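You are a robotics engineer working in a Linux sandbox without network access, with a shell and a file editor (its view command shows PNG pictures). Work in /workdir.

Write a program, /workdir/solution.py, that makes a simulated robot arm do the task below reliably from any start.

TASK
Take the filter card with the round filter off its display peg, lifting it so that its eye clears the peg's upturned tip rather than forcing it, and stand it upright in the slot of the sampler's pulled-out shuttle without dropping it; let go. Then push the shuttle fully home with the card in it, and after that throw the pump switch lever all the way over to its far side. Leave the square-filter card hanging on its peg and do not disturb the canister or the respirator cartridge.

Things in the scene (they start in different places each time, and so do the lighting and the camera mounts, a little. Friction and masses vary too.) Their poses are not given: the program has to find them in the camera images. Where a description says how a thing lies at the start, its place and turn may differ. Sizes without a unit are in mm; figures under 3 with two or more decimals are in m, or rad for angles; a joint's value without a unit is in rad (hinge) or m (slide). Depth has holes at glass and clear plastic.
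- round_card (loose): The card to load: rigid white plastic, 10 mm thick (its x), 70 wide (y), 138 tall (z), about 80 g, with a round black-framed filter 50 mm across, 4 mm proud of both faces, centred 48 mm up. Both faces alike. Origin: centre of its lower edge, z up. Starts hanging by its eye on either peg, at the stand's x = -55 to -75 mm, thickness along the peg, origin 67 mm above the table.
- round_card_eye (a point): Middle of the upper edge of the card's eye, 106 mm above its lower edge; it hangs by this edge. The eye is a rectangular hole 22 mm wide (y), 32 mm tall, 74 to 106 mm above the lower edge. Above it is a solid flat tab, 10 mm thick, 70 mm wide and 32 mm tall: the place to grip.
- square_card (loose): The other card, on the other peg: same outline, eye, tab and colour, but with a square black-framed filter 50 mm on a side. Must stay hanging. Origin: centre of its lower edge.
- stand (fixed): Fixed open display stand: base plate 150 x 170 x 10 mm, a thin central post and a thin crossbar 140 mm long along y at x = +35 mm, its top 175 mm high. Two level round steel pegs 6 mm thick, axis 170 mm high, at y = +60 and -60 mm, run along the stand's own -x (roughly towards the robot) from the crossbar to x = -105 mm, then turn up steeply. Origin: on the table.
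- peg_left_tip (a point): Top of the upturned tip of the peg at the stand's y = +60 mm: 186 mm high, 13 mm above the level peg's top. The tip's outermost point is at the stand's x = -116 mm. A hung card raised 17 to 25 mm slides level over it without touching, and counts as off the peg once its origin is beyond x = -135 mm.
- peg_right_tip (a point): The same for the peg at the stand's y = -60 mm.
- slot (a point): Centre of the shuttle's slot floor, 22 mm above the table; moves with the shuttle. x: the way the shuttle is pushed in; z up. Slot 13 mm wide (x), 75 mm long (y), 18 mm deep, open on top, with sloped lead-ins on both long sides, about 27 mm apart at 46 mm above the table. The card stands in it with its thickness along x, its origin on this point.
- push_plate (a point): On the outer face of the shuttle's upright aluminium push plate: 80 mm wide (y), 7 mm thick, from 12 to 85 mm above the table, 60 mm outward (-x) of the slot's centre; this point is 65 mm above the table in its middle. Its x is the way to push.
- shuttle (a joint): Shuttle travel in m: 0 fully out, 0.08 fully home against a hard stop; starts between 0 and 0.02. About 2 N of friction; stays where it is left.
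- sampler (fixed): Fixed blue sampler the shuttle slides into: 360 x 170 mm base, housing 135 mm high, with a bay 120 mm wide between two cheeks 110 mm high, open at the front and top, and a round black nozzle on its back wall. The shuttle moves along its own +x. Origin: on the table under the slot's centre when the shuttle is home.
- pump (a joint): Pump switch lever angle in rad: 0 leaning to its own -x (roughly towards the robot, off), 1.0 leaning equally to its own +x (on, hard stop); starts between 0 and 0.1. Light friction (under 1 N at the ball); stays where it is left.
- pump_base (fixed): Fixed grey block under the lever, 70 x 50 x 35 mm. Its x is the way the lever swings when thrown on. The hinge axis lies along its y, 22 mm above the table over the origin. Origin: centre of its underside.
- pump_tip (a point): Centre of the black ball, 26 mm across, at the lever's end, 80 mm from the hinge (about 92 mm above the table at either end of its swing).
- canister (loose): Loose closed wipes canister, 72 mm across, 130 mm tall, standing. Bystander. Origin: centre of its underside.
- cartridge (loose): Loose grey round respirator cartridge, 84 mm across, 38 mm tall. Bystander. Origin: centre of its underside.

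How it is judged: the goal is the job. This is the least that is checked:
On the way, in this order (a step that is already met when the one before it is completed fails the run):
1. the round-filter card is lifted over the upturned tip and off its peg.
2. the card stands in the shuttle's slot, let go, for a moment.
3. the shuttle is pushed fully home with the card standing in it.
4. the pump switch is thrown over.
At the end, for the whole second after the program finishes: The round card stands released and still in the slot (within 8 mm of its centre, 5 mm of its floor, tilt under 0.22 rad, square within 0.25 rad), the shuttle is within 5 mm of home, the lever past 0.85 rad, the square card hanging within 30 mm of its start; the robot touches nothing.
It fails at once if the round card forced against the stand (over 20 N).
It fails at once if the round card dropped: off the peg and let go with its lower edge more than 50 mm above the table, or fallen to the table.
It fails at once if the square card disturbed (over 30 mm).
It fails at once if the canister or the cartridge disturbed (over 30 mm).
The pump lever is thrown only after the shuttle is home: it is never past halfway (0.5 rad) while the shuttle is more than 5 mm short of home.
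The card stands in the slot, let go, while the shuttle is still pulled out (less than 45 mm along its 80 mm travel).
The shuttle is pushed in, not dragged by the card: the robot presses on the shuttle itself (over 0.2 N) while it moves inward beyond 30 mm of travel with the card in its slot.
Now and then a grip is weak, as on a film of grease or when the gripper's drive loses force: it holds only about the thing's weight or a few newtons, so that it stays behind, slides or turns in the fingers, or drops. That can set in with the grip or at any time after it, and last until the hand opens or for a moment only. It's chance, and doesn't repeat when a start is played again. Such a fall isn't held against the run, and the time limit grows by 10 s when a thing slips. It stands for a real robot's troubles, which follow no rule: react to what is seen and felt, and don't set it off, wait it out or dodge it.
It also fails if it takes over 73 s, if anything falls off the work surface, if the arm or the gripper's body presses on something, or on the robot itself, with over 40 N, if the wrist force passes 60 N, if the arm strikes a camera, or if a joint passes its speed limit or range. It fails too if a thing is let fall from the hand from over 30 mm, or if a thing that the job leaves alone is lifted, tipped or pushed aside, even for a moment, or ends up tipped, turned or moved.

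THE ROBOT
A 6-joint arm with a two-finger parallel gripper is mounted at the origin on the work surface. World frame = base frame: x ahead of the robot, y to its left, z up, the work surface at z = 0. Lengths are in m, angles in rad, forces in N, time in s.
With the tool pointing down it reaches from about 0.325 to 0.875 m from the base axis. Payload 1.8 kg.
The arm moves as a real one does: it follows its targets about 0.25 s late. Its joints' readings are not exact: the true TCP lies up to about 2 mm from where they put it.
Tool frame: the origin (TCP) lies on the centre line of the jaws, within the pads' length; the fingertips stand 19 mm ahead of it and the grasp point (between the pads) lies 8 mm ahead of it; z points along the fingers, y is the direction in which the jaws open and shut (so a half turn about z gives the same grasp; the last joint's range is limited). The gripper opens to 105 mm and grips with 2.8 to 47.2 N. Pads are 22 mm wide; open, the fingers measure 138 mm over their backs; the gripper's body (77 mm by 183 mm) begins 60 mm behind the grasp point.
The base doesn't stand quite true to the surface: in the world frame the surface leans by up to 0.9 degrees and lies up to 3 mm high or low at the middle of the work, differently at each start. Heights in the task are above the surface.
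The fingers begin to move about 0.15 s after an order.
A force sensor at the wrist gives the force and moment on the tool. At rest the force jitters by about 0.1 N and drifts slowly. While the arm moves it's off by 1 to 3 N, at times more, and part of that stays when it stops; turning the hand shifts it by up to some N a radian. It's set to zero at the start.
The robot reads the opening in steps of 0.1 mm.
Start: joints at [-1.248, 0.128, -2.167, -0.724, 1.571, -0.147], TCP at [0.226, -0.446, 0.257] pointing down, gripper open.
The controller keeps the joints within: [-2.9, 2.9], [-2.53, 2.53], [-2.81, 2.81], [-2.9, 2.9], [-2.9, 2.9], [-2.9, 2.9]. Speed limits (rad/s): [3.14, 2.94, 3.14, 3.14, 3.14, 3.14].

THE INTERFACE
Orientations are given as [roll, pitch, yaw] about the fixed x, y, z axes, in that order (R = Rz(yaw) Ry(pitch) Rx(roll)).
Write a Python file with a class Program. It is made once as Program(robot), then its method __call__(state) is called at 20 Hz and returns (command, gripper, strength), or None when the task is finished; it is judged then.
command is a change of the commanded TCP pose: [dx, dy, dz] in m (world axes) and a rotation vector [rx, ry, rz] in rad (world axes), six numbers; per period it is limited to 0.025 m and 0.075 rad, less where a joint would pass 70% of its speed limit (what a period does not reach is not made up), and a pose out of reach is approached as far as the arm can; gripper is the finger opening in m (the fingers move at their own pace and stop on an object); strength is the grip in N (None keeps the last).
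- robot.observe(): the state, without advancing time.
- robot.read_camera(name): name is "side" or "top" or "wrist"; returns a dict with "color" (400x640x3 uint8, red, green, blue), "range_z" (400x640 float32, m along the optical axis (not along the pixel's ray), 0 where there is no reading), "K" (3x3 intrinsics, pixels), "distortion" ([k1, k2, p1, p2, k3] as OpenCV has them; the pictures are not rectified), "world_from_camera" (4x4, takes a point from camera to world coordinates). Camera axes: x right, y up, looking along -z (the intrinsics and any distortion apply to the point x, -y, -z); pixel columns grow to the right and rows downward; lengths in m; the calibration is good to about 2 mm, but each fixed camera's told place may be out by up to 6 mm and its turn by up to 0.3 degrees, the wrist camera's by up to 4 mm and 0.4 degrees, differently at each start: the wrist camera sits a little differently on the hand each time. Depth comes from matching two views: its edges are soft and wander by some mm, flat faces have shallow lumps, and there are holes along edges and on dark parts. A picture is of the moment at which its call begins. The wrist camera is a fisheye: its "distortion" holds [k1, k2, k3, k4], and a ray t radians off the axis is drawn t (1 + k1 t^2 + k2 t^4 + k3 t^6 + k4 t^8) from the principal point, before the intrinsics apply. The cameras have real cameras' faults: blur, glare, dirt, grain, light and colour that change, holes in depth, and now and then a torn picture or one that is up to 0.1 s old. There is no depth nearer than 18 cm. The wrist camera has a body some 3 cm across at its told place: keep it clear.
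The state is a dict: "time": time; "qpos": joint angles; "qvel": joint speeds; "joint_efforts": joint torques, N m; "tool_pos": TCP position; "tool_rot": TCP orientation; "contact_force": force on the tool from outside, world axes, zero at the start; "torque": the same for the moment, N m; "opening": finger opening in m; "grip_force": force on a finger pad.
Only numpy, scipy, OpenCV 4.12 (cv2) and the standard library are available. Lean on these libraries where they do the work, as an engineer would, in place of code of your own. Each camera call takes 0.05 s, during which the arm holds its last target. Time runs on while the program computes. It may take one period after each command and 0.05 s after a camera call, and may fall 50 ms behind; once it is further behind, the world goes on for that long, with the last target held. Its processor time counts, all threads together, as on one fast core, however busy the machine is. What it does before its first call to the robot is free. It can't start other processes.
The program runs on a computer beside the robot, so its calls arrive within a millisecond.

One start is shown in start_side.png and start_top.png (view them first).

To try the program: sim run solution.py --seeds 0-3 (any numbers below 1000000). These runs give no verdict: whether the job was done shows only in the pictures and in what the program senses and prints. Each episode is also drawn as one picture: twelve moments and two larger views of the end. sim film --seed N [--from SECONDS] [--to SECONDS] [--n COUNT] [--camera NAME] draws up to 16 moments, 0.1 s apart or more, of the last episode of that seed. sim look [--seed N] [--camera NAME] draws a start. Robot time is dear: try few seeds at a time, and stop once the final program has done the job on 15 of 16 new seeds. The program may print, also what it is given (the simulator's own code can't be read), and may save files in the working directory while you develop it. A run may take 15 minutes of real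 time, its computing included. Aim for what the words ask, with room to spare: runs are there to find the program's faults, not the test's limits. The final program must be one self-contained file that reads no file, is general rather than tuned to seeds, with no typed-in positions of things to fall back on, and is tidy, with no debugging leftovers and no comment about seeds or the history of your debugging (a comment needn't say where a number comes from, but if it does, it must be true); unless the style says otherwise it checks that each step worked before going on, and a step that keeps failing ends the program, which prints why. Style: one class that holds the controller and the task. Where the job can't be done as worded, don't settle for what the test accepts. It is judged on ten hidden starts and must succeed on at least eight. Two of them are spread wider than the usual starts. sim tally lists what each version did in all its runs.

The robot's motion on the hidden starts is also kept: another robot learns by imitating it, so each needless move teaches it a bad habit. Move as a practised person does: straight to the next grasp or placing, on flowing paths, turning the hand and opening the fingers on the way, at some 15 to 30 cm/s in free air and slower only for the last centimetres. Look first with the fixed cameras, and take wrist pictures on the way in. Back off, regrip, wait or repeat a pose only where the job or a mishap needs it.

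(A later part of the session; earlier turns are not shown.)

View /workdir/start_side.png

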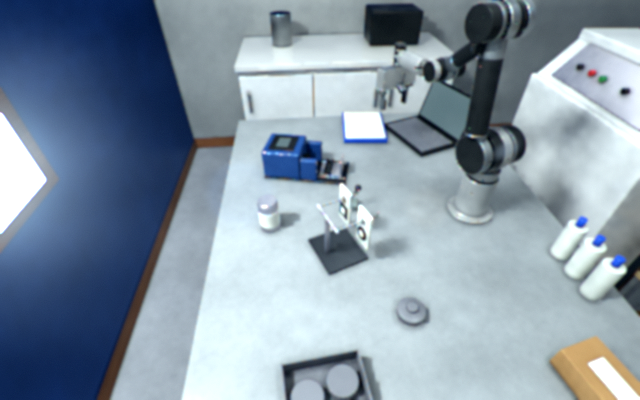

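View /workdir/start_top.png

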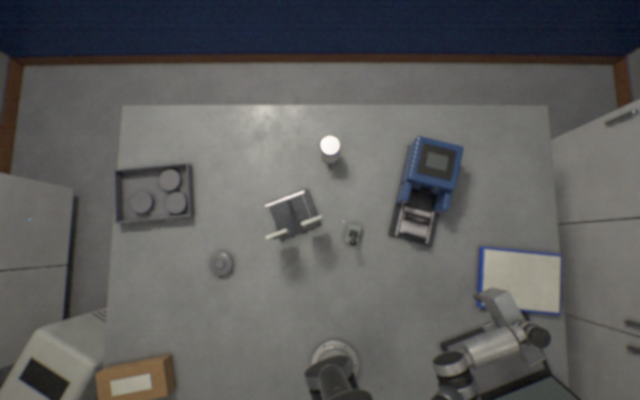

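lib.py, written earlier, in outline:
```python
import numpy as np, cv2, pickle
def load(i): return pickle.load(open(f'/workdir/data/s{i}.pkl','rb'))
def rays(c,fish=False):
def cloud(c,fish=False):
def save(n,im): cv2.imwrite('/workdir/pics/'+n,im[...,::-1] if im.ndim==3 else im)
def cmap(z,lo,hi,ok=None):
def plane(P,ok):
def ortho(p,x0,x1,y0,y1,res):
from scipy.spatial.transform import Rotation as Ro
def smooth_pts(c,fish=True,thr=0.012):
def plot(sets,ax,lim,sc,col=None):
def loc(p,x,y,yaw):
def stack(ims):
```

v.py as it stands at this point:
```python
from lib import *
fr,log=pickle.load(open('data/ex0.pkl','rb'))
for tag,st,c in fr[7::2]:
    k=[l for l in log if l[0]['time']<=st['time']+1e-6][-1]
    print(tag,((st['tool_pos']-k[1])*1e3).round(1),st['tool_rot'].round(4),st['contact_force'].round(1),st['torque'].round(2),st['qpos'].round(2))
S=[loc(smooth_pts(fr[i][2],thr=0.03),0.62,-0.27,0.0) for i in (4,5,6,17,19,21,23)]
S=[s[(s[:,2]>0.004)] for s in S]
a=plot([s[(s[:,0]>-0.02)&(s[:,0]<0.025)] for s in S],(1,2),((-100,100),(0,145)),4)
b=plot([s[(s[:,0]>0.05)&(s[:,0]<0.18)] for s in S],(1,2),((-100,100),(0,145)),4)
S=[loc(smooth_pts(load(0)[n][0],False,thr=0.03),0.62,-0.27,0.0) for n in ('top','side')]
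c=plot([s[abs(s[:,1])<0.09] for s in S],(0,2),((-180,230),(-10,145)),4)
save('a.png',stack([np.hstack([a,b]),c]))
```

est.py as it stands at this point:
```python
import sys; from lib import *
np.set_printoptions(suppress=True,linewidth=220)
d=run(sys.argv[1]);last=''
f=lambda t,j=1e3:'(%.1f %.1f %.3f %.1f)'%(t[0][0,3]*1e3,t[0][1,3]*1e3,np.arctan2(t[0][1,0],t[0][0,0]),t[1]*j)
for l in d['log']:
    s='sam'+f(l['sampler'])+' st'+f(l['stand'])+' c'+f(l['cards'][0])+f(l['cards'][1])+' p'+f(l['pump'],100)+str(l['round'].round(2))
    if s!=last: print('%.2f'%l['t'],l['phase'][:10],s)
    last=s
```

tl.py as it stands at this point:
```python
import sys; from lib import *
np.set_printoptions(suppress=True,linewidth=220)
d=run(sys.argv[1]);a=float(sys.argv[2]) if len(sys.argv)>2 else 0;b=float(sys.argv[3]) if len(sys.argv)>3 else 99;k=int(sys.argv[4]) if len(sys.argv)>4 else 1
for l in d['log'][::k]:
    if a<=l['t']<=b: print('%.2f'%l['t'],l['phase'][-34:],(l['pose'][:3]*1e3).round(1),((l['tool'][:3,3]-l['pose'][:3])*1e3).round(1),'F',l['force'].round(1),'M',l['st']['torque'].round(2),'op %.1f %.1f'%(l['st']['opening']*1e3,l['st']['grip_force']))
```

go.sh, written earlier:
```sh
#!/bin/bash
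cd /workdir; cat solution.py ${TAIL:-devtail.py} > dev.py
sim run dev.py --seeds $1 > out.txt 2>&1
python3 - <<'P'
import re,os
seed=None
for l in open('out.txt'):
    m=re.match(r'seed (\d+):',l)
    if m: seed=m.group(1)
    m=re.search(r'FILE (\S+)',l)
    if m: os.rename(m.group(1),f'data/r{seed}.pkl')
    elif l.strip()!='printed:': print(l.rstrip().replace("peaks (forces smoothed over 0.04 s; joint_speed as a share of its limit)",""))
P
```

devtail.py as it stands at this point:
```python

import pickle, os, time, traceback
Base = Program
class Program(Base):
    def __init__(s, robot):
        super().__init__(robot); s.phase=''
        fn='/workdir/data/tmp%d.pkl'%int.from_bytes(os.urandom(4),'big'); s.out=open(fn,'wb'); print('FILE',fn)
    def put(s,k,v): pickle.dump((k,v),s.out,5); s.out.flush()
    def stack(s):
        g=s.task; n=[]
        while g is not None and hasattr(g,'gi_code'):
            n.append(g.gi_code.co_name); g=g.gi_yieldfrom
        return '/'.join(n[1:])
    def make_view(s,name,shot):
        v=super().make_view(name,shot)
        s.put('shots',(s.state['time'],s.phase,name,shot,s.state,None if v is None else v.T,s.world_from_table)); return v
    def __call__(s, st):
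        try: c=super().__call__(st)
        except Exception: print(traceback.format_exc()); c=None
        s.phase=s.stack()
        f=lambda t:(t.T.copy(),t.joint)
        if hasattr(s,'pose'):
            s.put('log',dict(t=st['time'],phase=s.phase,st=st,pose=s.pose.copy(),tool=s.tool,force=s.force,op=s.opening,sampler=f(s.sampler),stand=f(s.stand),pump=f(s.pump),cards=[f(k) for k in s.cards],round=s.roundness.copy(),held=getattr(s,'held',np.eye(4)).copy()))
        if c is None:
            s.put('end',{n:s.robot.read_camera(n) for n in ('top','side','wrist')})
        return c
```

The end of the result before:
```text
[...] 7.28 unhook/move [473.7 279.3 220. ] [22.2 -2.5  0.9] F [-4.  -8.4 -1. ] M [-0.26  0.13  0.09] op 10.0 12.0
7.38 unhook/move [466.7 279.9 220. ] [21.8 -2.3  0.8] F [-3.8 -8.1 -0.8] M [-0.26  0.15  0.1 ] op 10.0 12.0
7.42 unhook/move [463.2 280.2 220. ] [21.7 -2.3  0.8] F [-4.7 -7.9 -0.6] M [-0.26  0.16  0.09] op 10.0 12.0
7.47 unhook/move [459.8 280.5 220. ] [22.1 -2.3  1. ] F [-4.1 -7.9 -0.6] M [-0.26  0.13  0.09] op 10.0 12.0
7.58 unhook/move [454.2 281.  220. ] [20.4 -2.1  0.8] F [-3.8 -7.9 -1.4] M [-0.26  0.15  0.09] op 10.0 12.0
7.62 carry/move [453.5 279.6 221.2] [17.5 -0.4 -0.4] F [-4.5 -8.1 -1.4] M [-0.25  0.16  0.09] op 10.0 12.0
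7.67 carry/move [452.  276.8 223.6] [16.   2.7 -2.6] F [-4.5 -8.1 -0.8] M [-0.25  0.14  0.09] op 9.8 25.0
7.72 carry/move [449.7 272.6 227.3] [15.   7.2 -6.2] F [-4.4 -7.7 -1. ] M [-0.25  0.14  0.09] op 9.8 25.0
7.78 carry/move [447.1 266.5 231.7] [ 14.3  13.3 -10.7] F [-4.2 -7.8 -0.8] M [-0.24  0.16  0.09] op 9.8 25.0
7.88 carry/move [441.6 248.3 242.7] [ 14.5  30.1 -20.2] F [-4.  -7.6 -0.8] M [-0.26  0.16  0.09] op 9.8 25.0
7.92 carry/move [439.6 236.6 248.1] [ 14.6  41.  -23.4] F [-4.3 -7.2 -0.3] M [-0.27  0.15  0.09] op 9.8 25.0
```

```bash
cd /workdir; cat > v.py <<'E'
from lib import *
np.set_printoptions(suppress=True,linewidth=220)
d=run(0)
for l in d['log']:
    if 5.6<l['t']<7: print('%.2f'%l['t'],(l['pose'][:3]*1e3).round(1),(l['tool'][:3,3]*1e3).round(1),l['st']['qpos'].round(4),l['st']['qvel'].round(3),l['st']['joint_efforts'].round(1)[:4])
E
python3 v.py
python3 - <<'E'
s=open('/workdir/devtail.py').read()
s=s.replace("fn='/workdir/data/tmp%d.pkl'%int.from_bytes(os.urandom(4),'big'); s.out=open(fn,'wb'); print('FILE',fn)","s.dir='/workdir/data/tmp%d'%int.from_bytes(os.urandom(4),'big'); os.mkdir(s.dir); s.n=0; s.out=open(s.dir+'/000','wb'); print('FILE',s.dir)")
s=s.replace("def put(s,k,v): pickle.dump((k,v),s.out,5); s.out.flush()","""def put(s,k,v):
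        if s.out.tell()>3e7: s.n+=1; s.out=open(s.dir+'/%03d'%s.n,'wb')
        pickle.dump((k,v),s.out,5); s.out.flush()""")
open('/workdir/devtail.py','w').write(s)
s=open('/workdir/go.sh').read()
s=s.replace("if m: os.rename(m.group(1),f'data/r{seed}.pkl')","if m: os.system(f'rm -rf data/r{seed}; mv {m.group(1)} data/r{seed}')")
open('/workdir/go.sh','w').write(s)
E
cat >> lib.py <<'E'
import glob
def run(i):
    d={'log':[],'shots':[],'end':[],'note':[]}
    for n in sorted(glob.glob(f'/workdir/data/r{i}/*')):
        f=open(n,'rb')
        while True:
            try: k,v=pickle.load(f)
            except Exception: break
            d[k].append(v)
    return d
E
rm data/r0.pkl; df -h /workdir | tail -1; ./go.sh 0;  python3 est.py 0 | cut -c1-50,140- | tail -n +27; python3 tl.py 0 5.8 7; python3 tl.py 0 10.5 99 1
```

```text
5.62 [540.3 273.6 199. ] [540.8 273.4 204.4] [ 0.3397  0.4481 -1.9101 -0.788   1.583  -1.148 ] [-0.001  0.081 -0.046 -0.104  0.     0.001] [-11.5 -14.6   4.3  -6.2]
5.67 [540.3 273.6 199. ] [540.6 273.3 202.4] [ 0.3396  0.4514 -1.912  -0.7925  1.5829 -1.148 ] [-0.     0.051 -0.031 -0.075 -0.001 -0.   ] [-11.5 -14.9   4.2  -6.2]
5.72 [540.3 273.6 199. ] [540.6 273.2 201.3] [ 0.3396  0.4534 -1.9133 -0.7957  1.583  -1.1479] [-0.001  0.028 -0.02  -0.054 -0.001  0.001] [-11.5 -13.7   4.   -6.2]
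5.78 [540.3 273.6 199. ] [540.6 273.2 200.9] [ 0.3396  0.4543 -1.9141 -0.7979  1.583  -1.1472] [ 0.     0.012 -0.012 -0.036 -0.     0.009] [-11.5 -11.9   3.9  -6.1]
5.83 [540.3 273.6 199. ] [540.7 273.2 200.8] [ 0.3396  0.4547 -1.9146 -0.7994  1.5829 -1.1469] [-0.     0.004 -0.008 -0.024  0.001  0.005] [-11.5 -10.4   3.7  -6.1]
5.88 [540.3 273.6 199. ] [540.7 273.3 200.8] [ 0.3396  0.4548 -1.9149 -0.8003  1.583  -1.1468] [-0.     0.    -0.006 -0.016  0.     0.005] [-11.5  -9.4   3.7  -6.1]
5.92 [540.3 273.6 199. ] [540.7 273.3 200.7] [ 0.3396  0.4548 -1.9153 -0.801   1.583  -1.1465] [ 0.     0.001 -0.005 -0.01  -0.001  0.003] [-11.5  -8.9   3.6  -6.1]
5.97 [540.3 273.6 199. ] [540.7 273.3 200.7] [ 0.3396  0.4549 -1.9154 -0.8013  1.583  -1.1464] [-0.     0.003 -0.003 -0.005 -0.001  0.004] [-11.6  -8.9   3.6  -6.1]
6.03 [540.3 273.6 199. ] [540.7 273.3 200.6] [ 0.3396  0.4551 -1.9156 -0.8015  1.583  -1.1463] [ 0.     0.003 -0.003 -0.004 -0.003  0.001] [-11.5  -8.9   3.7  -6.1]
6.08 [540.3 273.6 201. ] [540.7 273.3 200.5] [ 0.3396  0.4552 -1.9157 -0.8017  1.583  -1.1462] [-0.001  0.005  0.003 -0.003  0.036 -0.   ] [-11.6  -9.1   3.5  -5.9]
6.17 [540.3 273.6 208. ] [540.7 273.3 200.4] [ 0.3396  0.4554 -1.9157 -0.8022  1.583  -1.1463] [-0.001  0.001  0.    -0.002 -0.     0.001] [-11.6  -8.5   3.3  -5.8]
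6.22 [540.3 273.6 211.5] [540.7 273.3 200.4] [ 0.3396  0.4555 -1.9156 -0.8022  1.583  -1.1463] [ 0.001 -0.001 -0.     0.     0.001 -0.001] [-11.6  -9.7   3.5  -5.6]
6.28 [540.3 273.6 215. ] [540.7 273.3 200.4] [ 0.3396  0.4555 -1.9156 -0.8022  1.583  -1.1463] [ 0.001 -0.     0.     0.001 -0.     0.   ] [-11.6 -19.2   5.4  -4.1]
6.38 [536.5 273.9 219.9] [540.4 273.1 200.4] [ 0.3396  0.4549 -1.9154 -0.7997  1.583  -1.1463] [ 0.001 -0.033  0.002  0.11   0.     0.001] [-11.9 -50.4  14.8   1.2]
6.42 [533.  274.2 220. ] [539.1 272.7 200.4] [ 0.3396  0.4522 -1.9155 -0.792   1.5831 -1.1457] [-0.001 -0.076 -0.005  0.202 -0.     0.001] [-12.  -49.3  20.1   0.7]
6.47 [529.5 274.5 220. ] [537.4 272.1 200.9] [ 0.3396  0.4476 -1.9152 -0.7803  1.583  -1.1457] [ 0.001 -0.111  0.023  0.239 -0.002 -0.   ] [-11.3 -53.   23.   -1.1]
6.58 [522.5 275.1 220. ] [536.3 271.8 207.7] [ 0.3396  0.4325 -1.9124 -0.7636  1.5829 -1.1445] [-0.    -0.184  0.009  0.106 -0.001  0.017] [ -5.8 -47.5  20.6  -0.8]
6.62 [519.  275.4 220. ] [536.  271.7 212.3] [ 0.3396  0.4233 -1.9123 -0.7591  1.583  -1.1435] [ 0.    -0.175 -0.001  0.077 -0.001  0.021] [ -2.7 -39.9  18.6  -0.8]
6.67 [515.5 275.7 220. ] [535.9 271.8 216.6] [ 0.3396  0.4151 -1.9124 -0.7562  1.583  -1.1423] [ 0.    -0.155 -0.002  0.034  0.001  0.031] [  2.6 -40.   10.8  -0.9]
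6.78 [508.6 276.3 220. ] [534.5 271.4 223.1] [ 0.3398  0.4002 -1.9175 -0.7556  1.5829 -1.1381] [ 0.017 -0.145 -0.153 -0.001  0.004  0.044] [ 14.7 -39.4   0.4  -2. ]
6.83 [505.1 276.6 220. ] [531.  271.2 223.2] [ 0.3413  0.3935 -1.9263 -0.7556  1.5829 -1.1361] [ 0.044 -0.123 -0.186  0.     0.002  0.04 ] [ 13.7 -37.2   2.8  -3. ]
6.88 [501.6 276.9 220. ] [526.8 271.3 222.4] [ 0.344   0.3878 -1.9357 -0.7556  1.5829 -1.134 ] [ 0.062 -0.108 -0.193 -0.002  0.     0.046] [ 13.5 -40.9   2.5  -4.6]
6.97 [494.6 277.5 220. ] [517.3 272.6 220.1] [ 0.3515  0.3763 -1.9576 -0.7586  1.583  -1.1287] [ 0.083 -0.123 -0.223 -0.094  0.     0.052] [ 11.7 -43.    4.3  -6.6]
/dev/vda        252G  2.4G   79G   3% /
seed 0: ran (25.94 s, 0.14 s of it while the program computed)
  : {'wrist_N': 41.97, 'joint_speed': 0.32}
seed 0 drawn, picture: /workdir/pics/film_24_0.png
1 run
5.29 grasp_hung sam(620.3 -266.1 -0.006 5.8) st(6044 5.0)[ 1.89 -1.3 ]
9.19 carry/move sam(620.6 -265.7 -0.009 5.8) st(6044 5.0)[ 1.89 -1.3 ]
9.39 carry/move sam(623.3 -265.1 -0.010 5.8) st(6044 5.0)[ 1.89 -1.3 ]
9.59 carry/move sam(623.7 -265.1 -0.012 5.9) st(6044 5.0)[ 1.89 -1.3 ]
9.79 carry/move sam(623.5 -265.3 -0.010 6.5) st(6044 5.0)[ 1.89 -1.3 ]
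9.99 carry/move sam(623.0 -265.9 -0.006 6.5) st(6044 5.0)[ 1.89 -1.3 ]
10.19 carry/move sam(623.3 -266.1 -0.006 6.2) st(6344 5.0)[ 1.89 -1.3 ]
10.39 carry/move sam(622.8 -266.2 -0.008 7.4) st(6344 5.0)[ 1.89 -1.3 ]
10.59 carry/move sam(622.6 -266.2 -0.008 6.1) st(6344 5.0)[ 1.89 -1.3 ]
11.04 insert/pre sam(622.6 -266.3 -0.008 6.1) st(6344 5.0)[ 1.89 -1.3 ]
18.64 throw_leve sam(622.6 -266.3 -0.008 6.1) st(6335 6.6)[ 1.89 -1.3 ]
18.84 throw_leve sam(622.6 -266.3 -0.008 6.1) st(6334 7.2)[ 1.89 -1.3 ]
19.04 throw_leve sam(622.6 -266.3 -0.008 6.1) st(6329 8.3)[ 1.89 -1.3 ]
19.24 throw_leve sam(622.6 -266.3 -0.008 6.1) st(6324 8.1)[ 1.89 -1.3 ]
19.44 throw_leve sam(622.6 -266.3 -0.008 6.1) st(6326 7.5)[ 1.89 -1.3 ]
19.64 throw_leve sam(622.6 -266.3 -0.008 6.1) st(6328 7.9)[ 1.89 -1.3 ]
19.84 throw_leve sam(622.6 -266.3 -0.008 6.1) st(6315 7.5)[ 1.89 -1.3 ]
20.04 throw_leve sam(622.6 -266.3 -0.008 6.1) st(6326 7.7)[ 1.89 -1.3 ]
20.24 throw_leve sam(622.6 -266.3 -0.008 6.1) st(6322 7.3)[ 1.89 -1.3 ]
20.44 throw_leve sam(622.6 -266.3 -0.008 6.1) st(6316 7.2)[ 1.89 -1.3 ]
20.64 throw_leve sam(622.6 -266.3 -0.008 6.1) st(6332 6.7)[ 1.89 -1.3 ]
20.84 throw_leve sam(622.6 -266.3 -0.008 6.1) st(6333 6.6)[ 1.89 -1.3 ]
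21.04 throw_leve sam(622.6 -266.3 -0.008 6.1) st(6317 6.4)[ 1.89 -1.3 ]
21.24 throw_leve sam(622.6 -266.3 -0.008 6.1) st(601 6.8)[ 1.89 -1.3 ]
5.84 grasp_hung_card/wait [540.4 273.5 199. ] [ 0.4 -0.4  1.8] F [-3.9 -8.2  0. ] M [-0.26  0.14  0.09] op 32.0 0.0
5.89 grasp_hung_card/wait [540.4 273.5 199. ] [ 0.4 -0.4  1.8] F [-4.1 -8.2  0.2] M [-0.26  0.14  0.09] op 32.0 0.0
5.94 grasp_hung_card/wait [540.4 273.5 199. ] [ 0.4 -0.4  1.7] F [-4.  -8.1  0.1] M [-0.26  0.15  0.09] op 27.8 0.0
5.99 grasp_hung_card/wait [540.4 273.5 199. ] [ 0.4 -0.3  1.7] F [-4.  -7.9  0.1] M [-0.26  0.15  0.09] op 20.2 0.0
6.04 grasp_hung_card/wait [540.4 273.5 199. ] [ 0.3 -0.3  1.6] F [-4.1 -8.   0.2] M [-0.24  0.17  0.09] op 11.3 0.1
6.09 unhook/move [540.4 273.5 201. ] [ 0.3 -0.3 -0.5] F [-4.6 -8.7  0.8] M [-0.42  0.31  0.09] op 10.0 12.0
6.19 unhook/move [540.4 273.5 208. ] [ 0.4 -0.3 -7.5] F [-4.6 -8.3  1.6] M [-0.3   0.25  0.08] op 10.0 12.0
6.24 unhook/move [540.4 273.5 211.5] [  0.4  -0.3 -11.1] F [-4.6 -8.1  1.8] M [-0.29  0.23  0.09] op 10.0 12.0
6.29 unhook/move [540.4 273.5 215. ] [  0.4  -0.3 -14.6] F [-4.5 -8.4  1.8] M [-0.29  0.24  0.09] op 10.0 12.0
6.39 unhook/move [536.5 273.8 219.9] [  4.   -0.8 -19.6] F [-2.7 -7.7  5.8] M [-0.14 -0.13  0.09] op 10.0 12.0
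6.44 unhook/move [533.  274.1 220. ] [  6.1  -1.5 -19.6] F [-3.4 -7.4  3.1] M [-0.12 -0.04  0.08] op 10.0 12.0
6.49 unhook/move [529.5 274.4 220. ] [  7.9  -2.4 -19.1] F [-4.8 -8.2 -2.2] M [-0.27  0.17  0.09] op 10.0 12.0
6.59 unhook/move [522.5 275.  220. ] [ 13.8  -3.4 -12.3] F [-4.4 -8.5 -1.4] M [-0.25  0.13  0.09] op 10.0 12.0
6.64 unhook/move [519.  275.3 220. ] [17.  -3.7 -7.7] F [-4.  -8.4 -0.6] M [-0.25  0.15  0.09] op 10.0 12.0
6.69 unhook/move [515.6 275.6 220. ] [20.4 -4.  -3.4] F [-3.  -8.1 -0.4] M [-0.26  0.15  0.09] op 10.0 12.0
6.79 unhook/move [508.6 276.2 220. ] [25.9 -4.9  3.1] F [-3.5 -8.9 -0.3] M [-0.3   0.08  0.09] op 10.0 12.0
6.84 unhook/move [505.1 276.5 220. ] [25.9 -5.5  3.2] F [-3.6 -8.6 -0. ] M [-0.28  0.14  0.09] op 10.0 12.0
6.89 unhook/move [501.6 276.8 220. ] [25.3 -5.6  2.4] F [-3.8 -8.5  0.5] M [-0.27  0.12  0.08] op 10.0 12.0
6.99 unhook/move [494.6 277.4 220. ] [22.7 -5.   0.1] F [-4.1 -8.4 -0.7] M [-0.27  0.18  0.09] op 10.0 12.0
10.54 carry/move [ 550.2 -265.6  200.9] [-3.  11.1 40.8] F [-2.8 -9.3 -0.3] M [-0.31  0.14  0.09] op 9.8 25.0
10.59 carry/move [ 548.8 -265.6  196.4] [-0.8  7.7 39.6] F [-4.1 -8.5 -0.7] M [-0.28  0.17  0.09] op 9.8 25.0
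10.69 carry/move [ 548.8 -265.6  190.5] [ 3.4  2.1 36.2] F [-2.4 -9.4  1.3] M [-0.32  0.08  0.09] op 9.8 25.0
10.74 carry/wait [ 548.8 -265.6  190.5] [ 4.4  0.8 30.3] F [-3.1 -9.5 -0. ] M [-0.3   0.11  0.09] op 9.8 25.0
10.79 carry/wait [ 548.8 -265.6  190.5] [ 4.3  0.4 24.2] F [-5.  -9.6 -0.5] M [-0.27  0.14  0.09] op 9.8 25.0
10.84 carry/wait [ 548.8 -265.6  190.5] [ 4.   0.2 18.8] F [-3.9 -9.1 -1.5] M [-0.27  0.14  0.09] op 9.8 25.0
10.89 carry/wait [ 548.8 -265.6  190.5] [ 3.6  0.1 14. ] F [-3.2 -8.9 -0.8] M [-0.27  0.13  0.09] op 9.8 25.0
10.94 carry/wait [ 548.8 -265.6  190.5] [2.8 0.1 9.8] F [-3.5 -8.9 -1.3] M [-0.27  0.13  0.09] op 9.8 25.0
10.99 carry/wait [ 548.8 -265.6  190.5] [2.1 0.1 6.7] F [-3.9 -8.5 -1.2] M [-0.27  0.14  0.09] op 9.8 25.0
11.04 insert/press/move [ 548.8 -265.6  189.2] [ 1.7 -0.   6.1] F [-3.7 -8.7 -0.8] M [-0.27  0.14  0.1 ] op 9.8 25.0
11.14 insert/press/move [ 548.8 -265.6  186.7] [ 1.1 -0.4  7. ] F [-4.3 -8.7 -0.6] M [-0.29  0.15  0.08] op 9.8 25.0
11.19 insert/press/move [ 548.8 -265.6  185.5] [ 1.  -0.5  7.9] F [-4.1 -8.3 -0.7] M [-0.27  0.14  0.1 ] op 9.8 25.0
11.24 insert/press/move [ 548.8 -265.6  184.2] [ 0.9 -0.6  8.9] F [-3.9 -8.3 -0.6] M [-0.27  0.14  0.1 ] op 9.8 25.0
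11.29 insert/press/move [ 548.8 -265.6  183. ] [ 0.8 -0.7  9.6] F [-4.2 -8.6 -0.5] M [-0.27  0.14  0.09] op 9.8 25.0
11.34 insert/press/move [ 548.8 -265.6  181.7] [ 0.7 -0.7  9.7] F [-4.  -8.4 -0.6] M [-0.26  0.14  0.09] op 9.8 25.0
11.39 insert/press/move [ 548.8 -265.6  180.5] [ 0.6 -0.7  9.3] F [-4.  -8.5 -0.5] M [-0.27  0.13  0.09] op 9.8 25.0
11.44 insert/press/move [ 548.8 -265.6  179.2] [ 0.4 -0.6  8.9] F [-3.8 -8.9 -1.3] M [-0.27  0.14  0.09] op 9.8 25.0
11.49 insert/press/move [ 548.8 -265.6  178. ] [ 0.3 -0.6  8.5] F [-4.  -8.2 -1.4] M [-0.26  0.14  0.09] op 9.8 25.0
11.54 insert/press/move [ 548.8 -265.6  176.7] [ 0.2 -0.5  8.2] F [-3.8 -8.7 -1. ] M [-0.27  0.13  0.09] op 9.8 25.0
11.59 insert/press/move [ 548.8 -265.6  175.5] [ 0.2 -0.5  8.1] F [-4.  -8.2 -0.4] M [-0.26  0.13  0.09] op 9.8 25.0
11.64 insert/press/move [ 548.8 -265.6  174.2] [ 0.2 -0.5  8. ] F [-3.9 -8.7  0.1] M [-0.27  0.14  0.09] op 9.8 25.0
11.69 insert/press/move [ 548.8 -265.6  173. ] [ 0.2 -0.5  8. ] F [-4.  -8.8 -0.1] M [-0.27  0.14  0.09] op 9.8 25.0
11.74 insert/press/move [ 548.8 -265.6  171.7] [ 0.2 -0.5  8.1] F [-3.6 -9.1 -0.5] M [-0.27  0.14  0.09] op 9.8 25.0
11.79 insert/press/move [ 548.8 -265.6  170.5] [ 0.2 -0.5  8.1] F [-3.9 -8.6 -0.6] M [-0.27  0.14  0.09] op 9.8 25.0
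11.84 insert/press/move [ 548.8 -265.6  169.2] [ 0.2 -0.5  8.1] F [-4.  -8.7 -0.5] M [-0.28  0.13  0.09] op 9.8 25.0
11.89 insert/press/move [ 548.7 -265.6  168. ] [ 0.2 -0.5  8.1] F [-3.6 -8.9 -0.9] M [-0.27  0.14  0.1 ] op 9.8 25.0
11.94 insert/press/move [ 548.7 -265.6  166.7] [ 0.2 -0.6  8.1] F [-3.3 -8.4 -0.6] M [-0.26  0.14  0.09] op 9.8 25.0
11.99 insert/press/move [ 548.7 -265.6  165.5] [ 0.1 -0.5  8.1] F [-3.7 -8.4 -0.6] M [-0.28  0.13  0.09] op 9.8 25.0
12.04 insert/press/move [ 548.7 -265.6  164.2] [ 0.1 -0.5  8.1] F [-3.9 -8.6 -0.8] M [-0.27  0.14  0.09] op 9.8 25.0
12.09 insert/press/move [ 548.7 -265.6  163. ] [ 0.2 -0.6  8.1] F [-3.5 -8.3 -0.6] M [-0.27  0.13  0.09] op 9.8 25.0
12.14 insert/press/move [ 548.7 -265.6  161.7] [ 0.1 -0.6  8.1] F [-3.6 -8.5 -0.7] M [-0.27  0.13  0.09] op 9.8 25.0
12.19 insert/press/move [ 548.7 -265.6  160.5] [ 0.1 -0.6  8.1] F [-3.8 -8.6 -0.6] M [-0.27  0.13  0.09] op 9.8 25.0
12.24 insert/press/move [ 548.7 -265.6  159.2] [ 0.1 -0.6  8.1] F [-3.8 -8.1 -0.7] M [-0.27  0.13  0.09] op 9.8 25.0
12.29 insert/press/move [ 548.7 -265.6  158. ] [ 0.1 -0.6  8.1] F [-4.  -8.2 -0.7] M [-0.26  0.14  0.09] op 9.8 25.0
12.34 insert/press/move [ 548.7 -265.7  156.7] [ 0.1 -0.6  8.1] F [-3.8 -8.1 -0.4] M [-0.27  0.14  0.08] op 9.8 25.0
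12.39 insert/press/move [ 548.7 -265.7  155.5] [ 0.1 -0.6  8.1] F [-4.2 -8.1 -0.7] M [-0.27  0.14  0.1 ] op 9.8 25.0
12.44 insert/press/move [ 548.7 -265.7  154.2] [ 0.1 -0.6  8.1] F [-4.2 -8.1 -0.3] M [-0.26  0.13  0.09] op 9.8 25.0
12.49 insert/press/move [ 548.7 -265.7  153. ] [ 0.1 -0.6  8.1] F [-4.  -7.9 -0.5] M [-0.27  0.13  0.1 ] op 9.8 25.0
12.54 insert/press/move [ 548.7 -265.7  151.7] [ 0.1 -0.6  8.1] F [-3.7 -8.  -0.4] M [-0.27  0.13  0.09] op 9.8 25.0
12.59 insert/press/move [ 548.7 -265.7  151.5] [ 0.1 -0.6  7.1] F [-3.9 -8.1 -0.6] M [-0.26  0.14  0.1 ] op 9.8 25.0
12.64 insert/press/wait [ 548.7 -265.7  151.5] [ 0.1 -0.6  5.9] F [-4.1 -8.2 -0.4] M [-0.27  0.14  0.08] op 9.8 25.0
12.69 insert/press/wait [ 548.7 -265.7  151.5] [ 0.1 -0.6  4.6] F [-4.  -8.5  0.4] M [-0.29  0.15  0.09] op 9.8 25.0
12.74 insert/press/yield_to_contact [ 549.6 -266.7  156. ] [0. 0. 0.] F [-6.6 -6.6 11. ] M [0.37 0.86 0.06] op 9.8 25.0
12.79 insert/wait [ 549.6 -266.7  156. ] [ 0.5 -0.3 -0. ] F [-5.9 -5.1 12.6] M [0.62 0.67 0.05] op 9.8 25.0
12.84 insert/wait [ 549.6 -266.7  156. ] [ 0.8 -0.5 -0. ] F [-5.8 -5.2 13.9] M [0.66 0.66 0.05] op 9.8 25.0
12.89 insert/wait [ 549.6 -266.7  156. ] [ 0.8 -0.4 -0.1] F [-5.7 -5.2 13.9] M [0.67 0.65 0.06] op 9.8 25.0
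12.94 insert/wait [ 549.6 -266.7  156. ] [ 0.8 -0.4 -0.1] F [-5.7 -5.2 13.9] M [0.67 0.65 0.05] op 9.8 25.0
12.99 insert/wait [ 549.6 -266.7  156. ] [ 0.5 -0.3 -0.5] F [-3.8 -8.3 -0.6] M [-0.22  0.14  0.09] op 14.0 0.0
13.04 insert/wait [ 549.6 -266.7  156. ] [ 0.4 -0.3 -0.7] F [-3.7 -8.3 -0.3] M [-0.25  0.15  0.1 ] op 21.7 0.0
13.09 push_shuttle/move [ 549.6 -266.7  158. ] [-0.1  0.  -3.3] F [-3.6 -8.2 -0. ] M [-0.26  0.14  0.09] op 29.8 0.0
13.14 push_shuttle/move [ 549.6 -266.7  162. ] [-0.6  0.3 -7.9] F [-3.6 -8.7  0.4] M [-0.27  0.13  0.09] op 33.1 0.0
13.19 push_shuttle/move [ 549.6 -266.7  168. ] [ -0.9   0.6 -14.3] F [-3.7 -8.3  0.4] M [-0.27  0.13  0.09] op 34.3 0.0
13.24 push_shuttle/move [ 549.6 -266.7  175. ] [ -1.3   0.8 -21.7] F [-3.8 -8.4  0.1] M [-0.28  0.13  0.1 ] op 34.8 0.0
13.34 push_shuttle/move [ 549.4 -266.7  189. ] [ -2.6   1.8 -36.2] F [-3.9 -8.3 -0.9] M [-0.25  0.16  0.09] op 34.9 0.0
13.39 push_shuttle/move [ 547.5 -266.7  194.5] [ -0.6   1.6 -39. ] F [-3.6 -8.4 -0.6] M [-0.26  0.14  0.1 ] op 35.0 0.0
13.44 push_shuttle/move [ 544.9 -266.6  196.8] [  2.7   1.2 -36.9] F [-4.2 -7.8  0.1] M [-0.27  0.13  0.1 ] op 35.0 0.0
13.54 push_shuttle/move [ 539.8 -266.5  197.7] [  8.4   0.4 -25.4] F [-3.9 -7.4 -0.5] M [-0.27  0.11  0.11] op 35.0 0.0
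13.59 push_shuttle/move [ 536.5 -266.5  197.2] [ 11.8  -0.3 -17.5] F [-3.6 -8.5 -0.5] M [-0.27  0.12  0.1 ] op 35.0 0.0
13.64 push_shuttle/move [ 532.4 -266.4  196.1] [15.5 -0.8 -9.9] F [-4.3 -8.3  0.1] M [-0.27  0.12  0.1 ] op 35.0 0.0
13.74 push_shuttle/move [ 527.2 -266.3  194.6] [19.2 -2.2  1.5] F [-5.  -7.8  0.4] M [-0.25  0.15  0.09] op 35.0 0.0
13.79 push_shuttle/move [ 522.4 -266.2  193.2] [23.3 -3.4  6.9] F [-4.5 -9.4  1.6] M [-0.27  0.12  0.09] op 35.0 0.0
13.84 push_shuttle/move [ 517.6 -266.1  191.8] [26.2 -3.8 10.1] F [-4.5 -8.6  1.2] M [-0.27  0.12  0.09] op 35.0 0.0
13.94 push_shuttle/move [ 512.5 -266.   190.3] [23.7 -2.8  9.4] F [-5.4 -7.8  0.2] M [-0.24  0.17  0.08] op 23.2 0.0
< truncated lines 135-195 >
... -1. ] M [-0.28  0.53 -0.  ] op 0.5 1.0
17.44 push_shuttle/press/move [ 537.3 -265.6   82. ] [-3.5 -0.4  0.7] F [-7.  -3.4 -1.4] M [-0.3   0.55  0.  ] op 0.5 1.1
17.49 push_shuttle/press/move [ 537.9 -265.6   82. ] [-3.5 -0.4  0.7] F [-6.9 -3.3 -1.5] M [-0.31  0.55 -0.  ] op 0.5 1.1
17.54 push_shuttle/press/move [ 538.5 -265.6   82. ] [-3.5 -0.4  0.7] F [-6.9 -2.9 -1.5] M [-0.26  0.54  0.  ] op 0.5 1.0
17.59 push_shuttle/press/move [ 539.1 -265.6   82. ] [-3.5 -0.4  0.7] F [-7.  -2.8 -1.5] M [-0.26  0.55  0.01] op 0.5 1.1
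17.64 push_shuttle/press/move [ 539.7 -265.6   82. ] [-3.4 -0.4  0.7] F [-6.8 -2.8 -1.7] M [-0.26  0.55  0.01] op 0.5 1.1
17.69 push_shuttle/press/move [ 540.3 -265.6   82. ] [-3.4 -0.4  0.7] F [-7.2 -2.7 -1.5] M [-0.22  0.54  0.01] op 0.5 1.0
17.74 push_shuttle/press/move [ 540.9 -265.6   82. ] [-3.4 -0.4  0.7] F [-7.3 -2.9 -1.5] M [-0.24  0.56  0.01] op 0.5 1.1
17.79 push_shuttle/press/move [ 541.5 -265.6   82. ] [-3.4 -0.4  0.8] F [-7.1 -2.8 -1.5] M [-0.22  0.56  0.01] op 0.5 1.1
17.84 push_shuttle/press/move [ 542.1 -265.7   82. ] [-3.3 -0.3  0.8] F [-6.7 -2.4 -1.1] M [-0.21  0.53  0.01] op 0.5 1.0
17.89 push_shuttle/press/move [ 542.7 -265.7   82. ] [-3.3 -0.3  0.8] F [-6.9 -2.2 -1.4] M [-0.21  0.55  0.01] op 0.5 1.1
17.94 push_shuttle/press/move [ 543.3 -265.7   82. ] [-3.3 -0.3  0.8] F [-6.9 -2.5 -1.3] M [-0.22  0.54  0.01] op 0.5 1.0
17.99 push_shuttle/press/move [ 543.9 -265.7   82. ] [-3.3 -0.3  0.8] F [-7.  -2.4 -1.5] M [-0.21  0.54  0.01] op 0.5 1.1
18.04 push_shuttle/press/move [ 544.5 -265.7   82. ] [-3.3 -0.3  0.8] F [-6.9 -2.6 -1.3] M [-0.2   0.55  0.  ] op 0.5 1.1
18.09 push_shuttle/press/move [ 545.1 -265.7   82. ] [-3.3 -0.3  0.8] F [-7.  -2.6 -1.3] M [-0.19  0.53  0.01] op 0.5 1.0
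18.14 push_shuttle/press/move [ 545.7 -265.7   82. ] [-3.3 -0.3  0.8] F [-7.2 -2.6 -1.4] M [-0.19  0.54  0.01] op 0.5 1.1
18.19 push_shuttle/press/move [ 546.3 -265.7   82. ] [-3.3 -0.3  0.8] F [-7.1 -2.9 -1.7] M [-0.18  0.54  0.01] op 0.5 1.0
18.24 push_shuttle/press/move [ 546.9 -265.7   82. ] [-3.3 -0.3  0.8] F [-7.3 -2.9 -1.8] M [-0.18  0.55  0.01] op 0.5 1.1
18.29 push_shuttle/press/move [ 547.5 -265.7   82. ] [-3.3 -0.3  0.8] F [-6.6 -2.6 -1.6] M [-0.18  0.54  0.  ] op 0.5 1.0
18.34 push_shuttle/press/move [ 548.1 -265.7   82. ] [-3.3 -0.3  0.8] F [-7.  -2.7 -1.4] M [-0.18  0.54  0.01] op 0.5 1.1
18.39 push_shuttle/press/move [ 548.7 -265.7   82. ] [-3.3 -0.3  0.8] F [-6.8 -2.5 -1.3] M [-0.17  0.53  0.01] op 0.5 1.0
18.44 ush_shuttle/press/yield_to_contact [ 545.5 -266.    82.7] [0. 0. 0.] F [-23.2   1.5  13.1] M [ 0.48  3.28 -0.01] op 0.5 9.2
18.49 throw_lever/move [ 543.8 -266.    83.8] [ 1.8 -0.1 -1. ] F [-28.9   3.7  18.1] M [0.9  4.28 0.04] op 0.5 12.1
18.54 throw_lever/move [ 540.4 -265.9   85.8] [ 5.2 -0.2 -3.1] F [-34.7   5.4  23.1] M [1.19 5.25 0.08] op 0.5 15.0
18.59 throw_lever/move [ 535.4 -265.8   89.2] [10.2 -0.3 -6.5] F [-34.9   5.6  24.3] M [1.2  5.27 0.09] op 0.5 15.1
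18.64 throw_lever/move [ 530.6 -265.6   94.2] [ 15.   -0.4 -11.5] F [-35.    5.5  24.3] M [1.2  5.27 0.09] op 0.5 15.1
18.74 throw_lever/move [ 525.4 -265.5  107.1] [ 20.   -0.4 -24.2] F [-10.8  -6.8  -0.9] M [-0.85  1.22 -0.02] op 0.5 3.0
18.79 throw_lever/move [ 524.5 -265.5  116. ] [ 20.3   0.3 -32.4] F [-4.5 -2.6  0.5] M [-0.13  0.15  0.05] op 0.5 0.0
18.84 throw_lever/move [ 523.5 -265.5  127. ] [ 19.6   1.4 -42.3] F [-4.8 -1.8 -0.6] M [-0.11  0.13  0.05] op 0.5 0.0
18.94 throw_lever/move [ 521.4 -265.5  148.9] [ 15.5   3.5 -56.2] F [-4.8 -0.8 -0.8] M [-0.03  0.18  0.04] op 0.5 0.0
18.99 throw_lever/move [ 520.1 -265.4  161.8] [ 14.6   3.2 -61.8] F [-4.9 -2.3 -0.5] M [-0.04  0.17  0.04] op 0.5 0.0
19.04 throw_lever/move [ 518.1 -263.7  174.5] [ 15.1   1.1 -67. ] F [-5.3 -2.1  0.2] M [-0.06  0.14  0.03] op 0.5 0.0
19.14 throw_lever/move [ 511.5 -253.   192. ] [ 18.   -9.4 -67.2] F [-5.3 -2.4 -0.3] M [-0.05  0.16  0.04] op 0.5 0.0
19.19 throw_lever/move [ 506.7 -243.5  196.9] [ 21.6 -19.  -60.9] F [-5.7 -1.6  0.9] M [-0.07  0.15  0.04] op 0.5 0.0
19.24 throw_lever/move [ 501.1 -232.   198.9] [ 25.8 -30.2 -52.4] F [-5.9 -1.9  0.3] M [-0.08  0.15  0.04] op 0.5 0.0
19.34 throw_lever/move [ 491.9 -212.   199. ] [ 30.2 -46.9 -31. ] F [-4.6 -2.5 -1.7] M [-0.07  0.14  0.04] op 0.5 0.0
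19.39 throw_lever/move [ 486.4 -200.2  199. ] [ 32.2 -56.3 -20.5] F [-4.8 -2.  -0.2] M [-0.07  0.16  0.04] op 0.5 0.0
19.44 throw_lever/move [ 481.  -188.4  199. ] [ 34.2 -64.5 -11.9] F [-4.8 -2.3  0.6] M [-0.15  0.14  0.04] op 0.5 0.0
19.54 throw_lever/move [ 471.8 -168.4  199. ] [ 34.  -68.   -3.3] F [-4.8 -2.2  0.8] M [-0.05  0.15  0.03] op 0.5 0.0
19.59 throw_lever/move [ 466.3 -156.6  199. ] [ 34.2 -69.7  -1.5] F [-4.5 -0.7 -0.2] M [-0.02  0.16  0.04] op 0.5 0.0
19.64 throw_lever/move [ 460.9 -144.7  199. ] [ 34.8 -72.1  -0.7] F [-4.3 -1.2  0.5] M [-0.08  0.13  0.04] op 0.5 0.0
19.74 throw_lever/move [ 451.6 -124.7  199. ] [ 32.9 -69.6  -1.2] F [-5.5 -1.3 -0. ] M [-0.03  0.15  0.03] op 0.5 0.0
19.79 throw_lever/move [ 446.2 -112.9  199. ] [ 33.3 -70.5  -0.8] F [-5.1 -0.8 -0.5] M [-0.01  0.16  0.04] op 0.5 0.0
19.84 throw_lever/move [ 440.6 -101.7  199. ] [ 34.5 -71.9  -0.2] F [-5.2 -2.7 -0.7] M [-0.06  0.13  0.04] op 0.5 0.0
19.94 throw_lever/move [431.4 -81.7 199. ] [ 33.5 -69.2  -0.3] F [-4.9 -1.8 -0.4] M [-0.01  0.14  0.03] op 0.5 0.0
19.99 throw_lever/move [425.9 -70.  199. ] [ 33.8 -69.9  -0.2] F [-3.9 -1.   0.1] M [0.01 0.15 0.04] op 0.5 0.0
20.04 throw_lever/move [420.6 -57.1 199. ] [ 34.7 -72.8   0.2] F [-4.7 -2.1  0. ] M [-0.06  0.11  0.04] op 0.5 0.0
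20.14 throw_lever/move [411.4 -37.1 199. ] [ 33.5 -70.5  -0. ] F [-3.7 -2.3 -0.2] M [-0.01  0.13  0.03] op 0.5 0.0
20.19 throw_lever/move [406.3 -26.1 199. ] [ 33.4 -70.4   0. ] F [-4.4 -0.8  0.8] M [-0.    0.15  0.04] op 0.5 0.0
20.24 throw_lever/move [401.6 -16.  198.8] [ 33.7 -70.6   0.6] F [-4.7 -1.8  0.1] M [-0.06  0.12  0.03] op 0.5 0.0
20.34 throw_lever/move [393.5   1.8 195. ] [ 31.6 -65.5   4.2] F [-3.8 -1.  -0.5] M [-0.01  0.14  0.03] op 0.5 0.0
20.39 throw_lever/move [390.7   8.1 191.4] [ 29.3 -60.6   7.9] F [-4.   0.3  0.3] M [0.03 0.13 0.02] op 0.5 0.0
20.44 throw_lever/move [388.6  13.1 187.1] [ 27.2 -55.9  12.6] F [-4.  -0.2  1. ] M [-0.03  0.11  0.04] op 0.5 0.0
20.54 throw_lever/move [385.8  20.3 175.5] [ 21.2 -42.7  23. ] F [-3.9 -0.2  0.9] M [0.02 0.13 0.02] op 0.5 0.0
20.59 throw_lever/move [385.1  22.4 168.9] [ 17.6 -35.6  28.1] F [-3.1 -0.4 -0.5] M [0.04 0.14 0.03] op 0.5 0.0
20.64 throw_lever/move [385.4  24.8 162. ] [ 13.9 -30.6  33.2] F [-3.5 -1.1 -0.3] M [-0.    0.12  0.03] op 0.5 0.0
20.74 throw_lever/move [385.7  25.4 148.1] [  9.7 -19.1  43.1] F [-4.8 -0.6 -0.3] M [0.01 0.13 0.02] op 0.5 0.0
20.79 throw_lever/move [386.1  25.3 141.1] [  7.3 -14.3  45.3] F [-4.2 -0.9  0.3] M [0.01 0.14 0.03] op 0.5 0.0
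20.84 throw_lever/move [386.5  25.2 134.1] [  5.3 -10.5  47.1] F [-4.  -0.3  0.3] M [0.01 0.15 0.03] op 0.5 0.0
20.94 throw_lever/move [387.2  24.9 120.1] [ 4.4 -5.5 49.2] F [-4.3 -1.5  0.6] M [0.01 0.1  0.02] op 0.5 0.0
20.99 throw_lever/move [387.5  24.8 113.9] [ 3.4 -3.9 47.5] F [-3.8 -1.3 -0. ] M [-0.    0.12  0.02] op 0.5 0.0
21.04 throw_lever/move [388.3  23.9 108.8] [ 2.  -2.  45.3] F [-4.6 -0.6 -0.4] M [-0.01  0.14  0.03] op 0.5 0.0
21.14 throw_lever/move [392.3  22.6 102.3] [-0.6  0.1 38.7] F [-3.2  0.3  0.8] M [-0.01  0.1   0.03] op 0.5 0.0
21.19 throw_lever/move [395.6  21.5 102. ] [-4.1  1.4 31.1] F [-3.  -0.7  0.6] M [-0.01  0.11  0.02] op 0.5 0.0
21.24 throw_lever/move [397.8  20.3 102. ] [-6.8  2.6 24. ] F [-2.8 -0.7 -0.1] M [-0.02  0.14  0.02] op 0.5 0.0
21.34 throw_lever/move [399.1  19.9 102. ] [-6.8  2.7 12.9] F [-3.3 -0.7  0.3] M [-0.01  0.11  0.02] op 0.5 0.0
21.39 throw_lever/press/move [401.   19.3 102. ] [-8.8  3.3  8. ] F [-3.9 -0.1 -0.5] M [-0.02  0.11  0.02] op 0.5 0.0
21.44 throw_lever/press/move [404.3  18.3 102. ] [-12.5   4.3   4.4] F [-4.1 -0.5 -0. ] M [-0.01  0.12  0.04] op 0.5 0.0
21.49 throw_lever/press/move [407.7  17.3 102. ] [-15.6   5.3   2.2] F [-4.4 -0.6 -0.6] M [-0.01  0.13  0.02] op 0.5 0.0
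21.54 throw_lever/press/move [411.   16.2 102. ] [-17.1   6.1   1.6] F [-4.5 -0.3  0.3] M [-0.01  0.13  0.03] op 0.5 0.0
21.59 throw_lever/press/move [414.4  15.2 102. ] [-17.8   6.8   1.8] F [-4.2 -0.3 -0.3] M [-0.01  0.14  0.03] op 0.5 0.0
21.64 throw_lever/press/move [417.7  14.2 102. ] [-17.6   7.4   2.5] F [-3.8  0.2 -0.2] M [-0.    0.14  0.03] op 0.5 0.0
21.69 throw_lever/press/move [421.1  13.1 102. ] [-17.    7.6   3.7] F [-4.3 -0.2  0.4] M [0.   0.13 0.02] op 0.5 0.0
21.74 throw_lever/press/move [424.4  12.1 102. ] [-16.7   7.5   4.1] F [-3.5 -0.3  0.4] M [-0.    0.11  0.03] op 0.5 0.0
21.79 throw_lever/press/move [427.7  11.  102. ] [-17.3   7.3   3.5] F [-6.6  1.2  2.8] M [0.19 0.61 0.03] op 0.5 1.4
21.84 throw_lever/press/move [431.1  10.  102. ] [-17.9   7.1   2.9] F [-5.   0.6  2.4] M [0.16 0.46 0.04] op 0.5 1.1
21.89 throw_lever/press/move [434.4   9.  102. ] [-18.3   6.8   2.4] F [-5.5 -0.2  1.8] M [0.13 0.42 0.04] op 0.5 1.0
21.94 throw_lever/press/move [437.8   7.9 102. ] [-18.4   6.5   2.1] F [-4.9  0.8  2.2] M [0.13 0.39 0.03] op 0.5 0.9
21.99 throw_lever/press/move [441.1   6.9 102. ] [-18.5   6.2   1.8] F [-5.3 -0.1  1.9] M [0.1  0.36 0.04] op 0.5 0.8
22.04 throw_lever/press/move [444.5   5.9 102. ] [-18.7   6.1   1.5] F [-5.2 -0.1  1.8] M [0.08 0.35 0.04] op 0.5 0.7
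22.09 throw_lever/press/move [447.8   4.8 102. ] [-18.7   5.9   1.4] F [-4.9 -0.5  1.6] M [0.06 0.32 0.03] op 0.5 0.6
22.14 throw_lever/press/move [451.2   3.8 102. ] [-18.8   5.8   1.2] F [-4.5  0.   1. ] M [0.06 0.31 0.03] op 0.5 0.6
22.19 throw_lever/press/move [454.5   2.8 102. ] [-18.9   5.7   1.1] F [-4.8  0.1  0.6] M [0.04 0.3  0.03] op 0.5 0.6
22.24 throw_lever/press/move [457.8   1.7 102. ] [-18.9   5.6   1.1] F [-5.2 -0.4  1.4] M [0.03 0.29 0.03] op 0.5 0.5
22.29 throw_lever/press/move [461.2   0.7 102. ] [-18.9   5.6   1. ] F [-4.8 -0.2  1. ] M [0.03 0.27 0.03] op 0.5 0.5
22.34 throw_lever/press/move [464.3  -0.3 102. ] [-18.7   5.5   1. ] F [-4.6 -0.1  0.8] M [0.01 0.28 0.03] op 0.5 0.5
22.39 throw_lever/press/move [466.2  -0.9 102. ] [-17.3   5.1   0.9] F [-4.9  0.1  0.6] M [0.   0.27 0.03] op 0.5 0.4
22.44 throw_lever/press/move [467.4  -1.2 102. ] [-15.2   4.4   0.9] F [-4.9 -0.3  0.6] M [-0.02  0.28  0.02] op 0.5 0.4
22.49 throw_lever/press/move [468.6  -1.6 102. ] [-13.1   3.7   0.8] F [-5.2 -1.   0.3] M [-0.08  0.29  0.02] op 0.5 0.4
22.54 throw_lever/press/move [469.7  -2.  102. ] [-11.3   3.2   0.7] F [-4.7 -0.7 -0.5] M [-0.07  0.29  0.02] op 0.5 0.4
22.59 throw_lever/press/move [470.9  -2.3 102. ] [-9.9  2.7  0.6] F [-5.  -0.7 -0.1] M [-0.03  0.28  0.03] op 0.5 0.4
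22.64 throw_lever/press/move [472.1  -2.7 102. ] [-8.9  2.4  0.5] F [-5.1 -0.8 -0.6] M [0.   0.28 0.03] op 0.5 0.4
22.69 throw_lever/press/move [473.3  -3.1 102. ] [-8.2  2.2  0.6] F [-4.7 -0.7 -0.3] M [0.01 0.28 0.03] op 0.5 0.4
22.74 throw_lever/press/move [474.5  -3.5 102. ] [-7.8  2.1  0.6] F [-4.7 -0.5 -0.2] M [0.01 0.29 0.03] op 0.5 0.4
22.79 throw_lever/press/move [475.7  -3.8 102. ] [-7.4  2.   0.7] F [-4.5 -0.4 -0.9] M [0.02 0.28 0.03] op 0.5 0.5
22.84 throw_lever/press/move [476.9  -4.2 102. ] [-7.2  1.9  0.7] F [-4.2 -0.1 -0.9] M [0.03 0.3  0.02] op 0.5 0.5
22.89 throw_lever/press/move [478.1  -4.6 102. ] [-7.1  1.9  0.8] F [-4.4  0.2 -0.7] M [0.03 0.31 0.02] op 0.5 0.5
22.94 throw_lever/press/move [479.3  -4.9 102. ] [-6.9  1.9  0.8] F [-5.   0.  -0.5] M [0.03 0.3  0.03] op 0.5 0.5
22.99 throw_lever/press/move [480.5  -5.3 102. ] [-6.9  1.9  0.8] F [-5.3 -0.1 -0.8] M [0.03 0.31 0.03] op 0.5 0.5
23.04 throw_lever/press/move [481.7  -5.7 102. ] [-6.9  1.9  0.8] F [-4.9 -0.6 -0.6] M [0.03 0.31 0.03] op 0.5 0.5
23.09 throw_lever/press/move [482.9  -6.  102. ] [-6.8  1.9  0.8] F [-5.  -0.4 -0.8] M [0.03 0.32 0.03] op 0.5 0.5
23.14 throw_lever/press/wait [482.9  -6.  102. ] [-5.6  1.5  0.8] F [-4.9 -0.1 -0.8] M [0.04 0.31 0.03] op 0.5 0.5
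23.19 throw_lever/press/yield_to_contact [478.   -4.8 102.5] [0. 0. 0.] F [-16.4   3.    8.6] M [0.63 2.35 0.05] op 0.5 6.6
23.24 throw_lever/move [476.2  -4.2 103.1] [ 2.2 -0.7 -0.8] F [-27.8   5.1  21.3] M [0.96 4.3  0.05] op 0.5 12.2
23.29 throw_lever/move [472.5  -3.  104.2] [ 6.  -1.8 -2. ] F [-34.2   6.3  28.1] M [1.16 5.45 0.05] op 0.5 15.5
23.34 throw_lever/move [467.   -1.2 105.8] [11.5 -3.6 -3.6] F [-33.9   6.2  28.7] M [1.13 5.4  0.04] op 0.5 15.4
23.39 throw_lever/move [460.8   0.7 108.3] [17.7 -5.6 -6.2] F [-34.    6.3  28.7] M [1.14 5.4  0.05] op 0.5 15.4
23.44 throw_lever/move [456.4   2.1 113.5] [ 22.   -7.  -11.4] F [-33.6   6.3  28.7] M [1.13 5.36 0.05] op 0.5 15.3
23.49 throw_lever/move [454.8   2.7 120.2] [ 22.8  -7.5 -18.4] F [-3.3  0.7  0.1] M [0.1  0.11 0.03] op 0.5 0.2
23.54 throw_lever/move [454.    2.9 127.2] [ 20.8  -7.3 -25.6] F [-2.5 -0.5 -0.3] M [-0.05  0.06  0.03] op 0.5 0.0
23.59 throw_lever/move [453.1   3.2 134.1] [ 17.2  -6.8 -31.9] F [-2.3 -0.3 -0.2] M [-0.01  0.09  0.03] op 0.5 0.0
23.64 throw_lever/move [452.3   3.4 141.1] [ 13.8  -6.2 -36. ] F [-4.7 -0.1 -1.7] M [-0.01  0.16  0.03] op 0.5 0.0
23.69 throw_lever/move [451.5   3.7 148. ] [ 12.4  -6.1 -37.1] F [-5.5 -0.9  0.4] M [-0.02  0.12  0.03] op 0.5 0.0
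23.74 throw_lever/move [450.6   4.  155. ] [ 11.3  -5.9 -37.9] F [-3.9 -0.2  0.1] M [-0.01  0.13  0.03] op 0.5 0.0
23.79 throw_lever/move [449.8   4.2 161.9] [ 10.4  -5.8 -38.5] F [-3.   0.   0.3] M [-0.01  0.13  0.02] op 0.5 0.0
23.84 throw_lever/move [449.    4.5 168.9] [  9.9  -5.8 -38.9] F [-3.  -0.5  0.4] M [-0.02  0.13  0.03] op 0.5 0.0
23.89 throw_lever/move [448.2   4.7 175.2] [  9.4  -5.8 -38.5] F [-3.5 -0.6  0.2] M [-0.01  0.12  0.03] op 0.5 0.0
23.94 throw_lever/move [447.6   4.9 180.4] [  8.2  -5.6 -37.4] F [-2.3 -0.9  0.2] M [-0.    0.11  0.02] op 0.5 0.0
23.99 throw_lever/move [447.1   5.  184.5] [  6.5  -5.3 -35.4] F [-3.8 -0.8  0.1] M [-0.01  0.11  0.03] op 0.5 0.0
24.04 throw_lever/move [446.7   5.2 187.5] [  4.4  -5.  -32.6] F [-4.4  0.  -0.2] M [-0.01  0.12  0.03] op 0.5 0.0
24.09 throw_lever/move [446.6   5.2 189. ] [  2.5  -4.6 -28.3] F [-4.4 -0.2 -0.3] M [-0.02  0.14  0.02] op 0.5 0.0
24.14 throw_lever/wait [446.6   5.2 189. ] [  1.7  -4.4 -22.1] F [-3.7 -0.3  0.5] M [-0.    0.12  0.02] op 0.5 0.0
24.19 throw_lever/wait [446.6   5.2 189. ] [  1.2  -4.3 -16.2] F [-3.8 -0.5  0.4] M [-0.02  0.12  0.03] op 0.5 0.0
24.24 throw_lever/wait [446.6   5.2 189. ] [  0.8  -4.2 -11.3] F [-2.5 -0.5  0.7] M [-0.01  0.11  0.03] op 0.5 0.0
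24.29 throw_lever/wait [446.6   5.2 189. ] [ 0.4 -4.1 -7.5] F [-3.3 -0.8  0.3] M [-0.02  0.13  0.03] op 0.5 0.0
24.34 throw_lever/wait [446.6   5.2 189. ] [ 0.2 -4.  -4.8] F [-3.8 -0.9  1. ] M [-0.02  0.13  0.03] op 0.5 0.0
24.39 throw_lever/wait [446.6   5.2 189. ] [ 0.  -4.  -3.1] F [-3.9 -0.5  0.3] M [-0.01  0.12  0.03] op 0.5 0.0
24.44  [446.6   5.2 189. ] [-0.1 -3.6 -2.2] F [-4.  -1.1  0.3] M [-0.03  0.12  0.03] op 0.5 0.0
```

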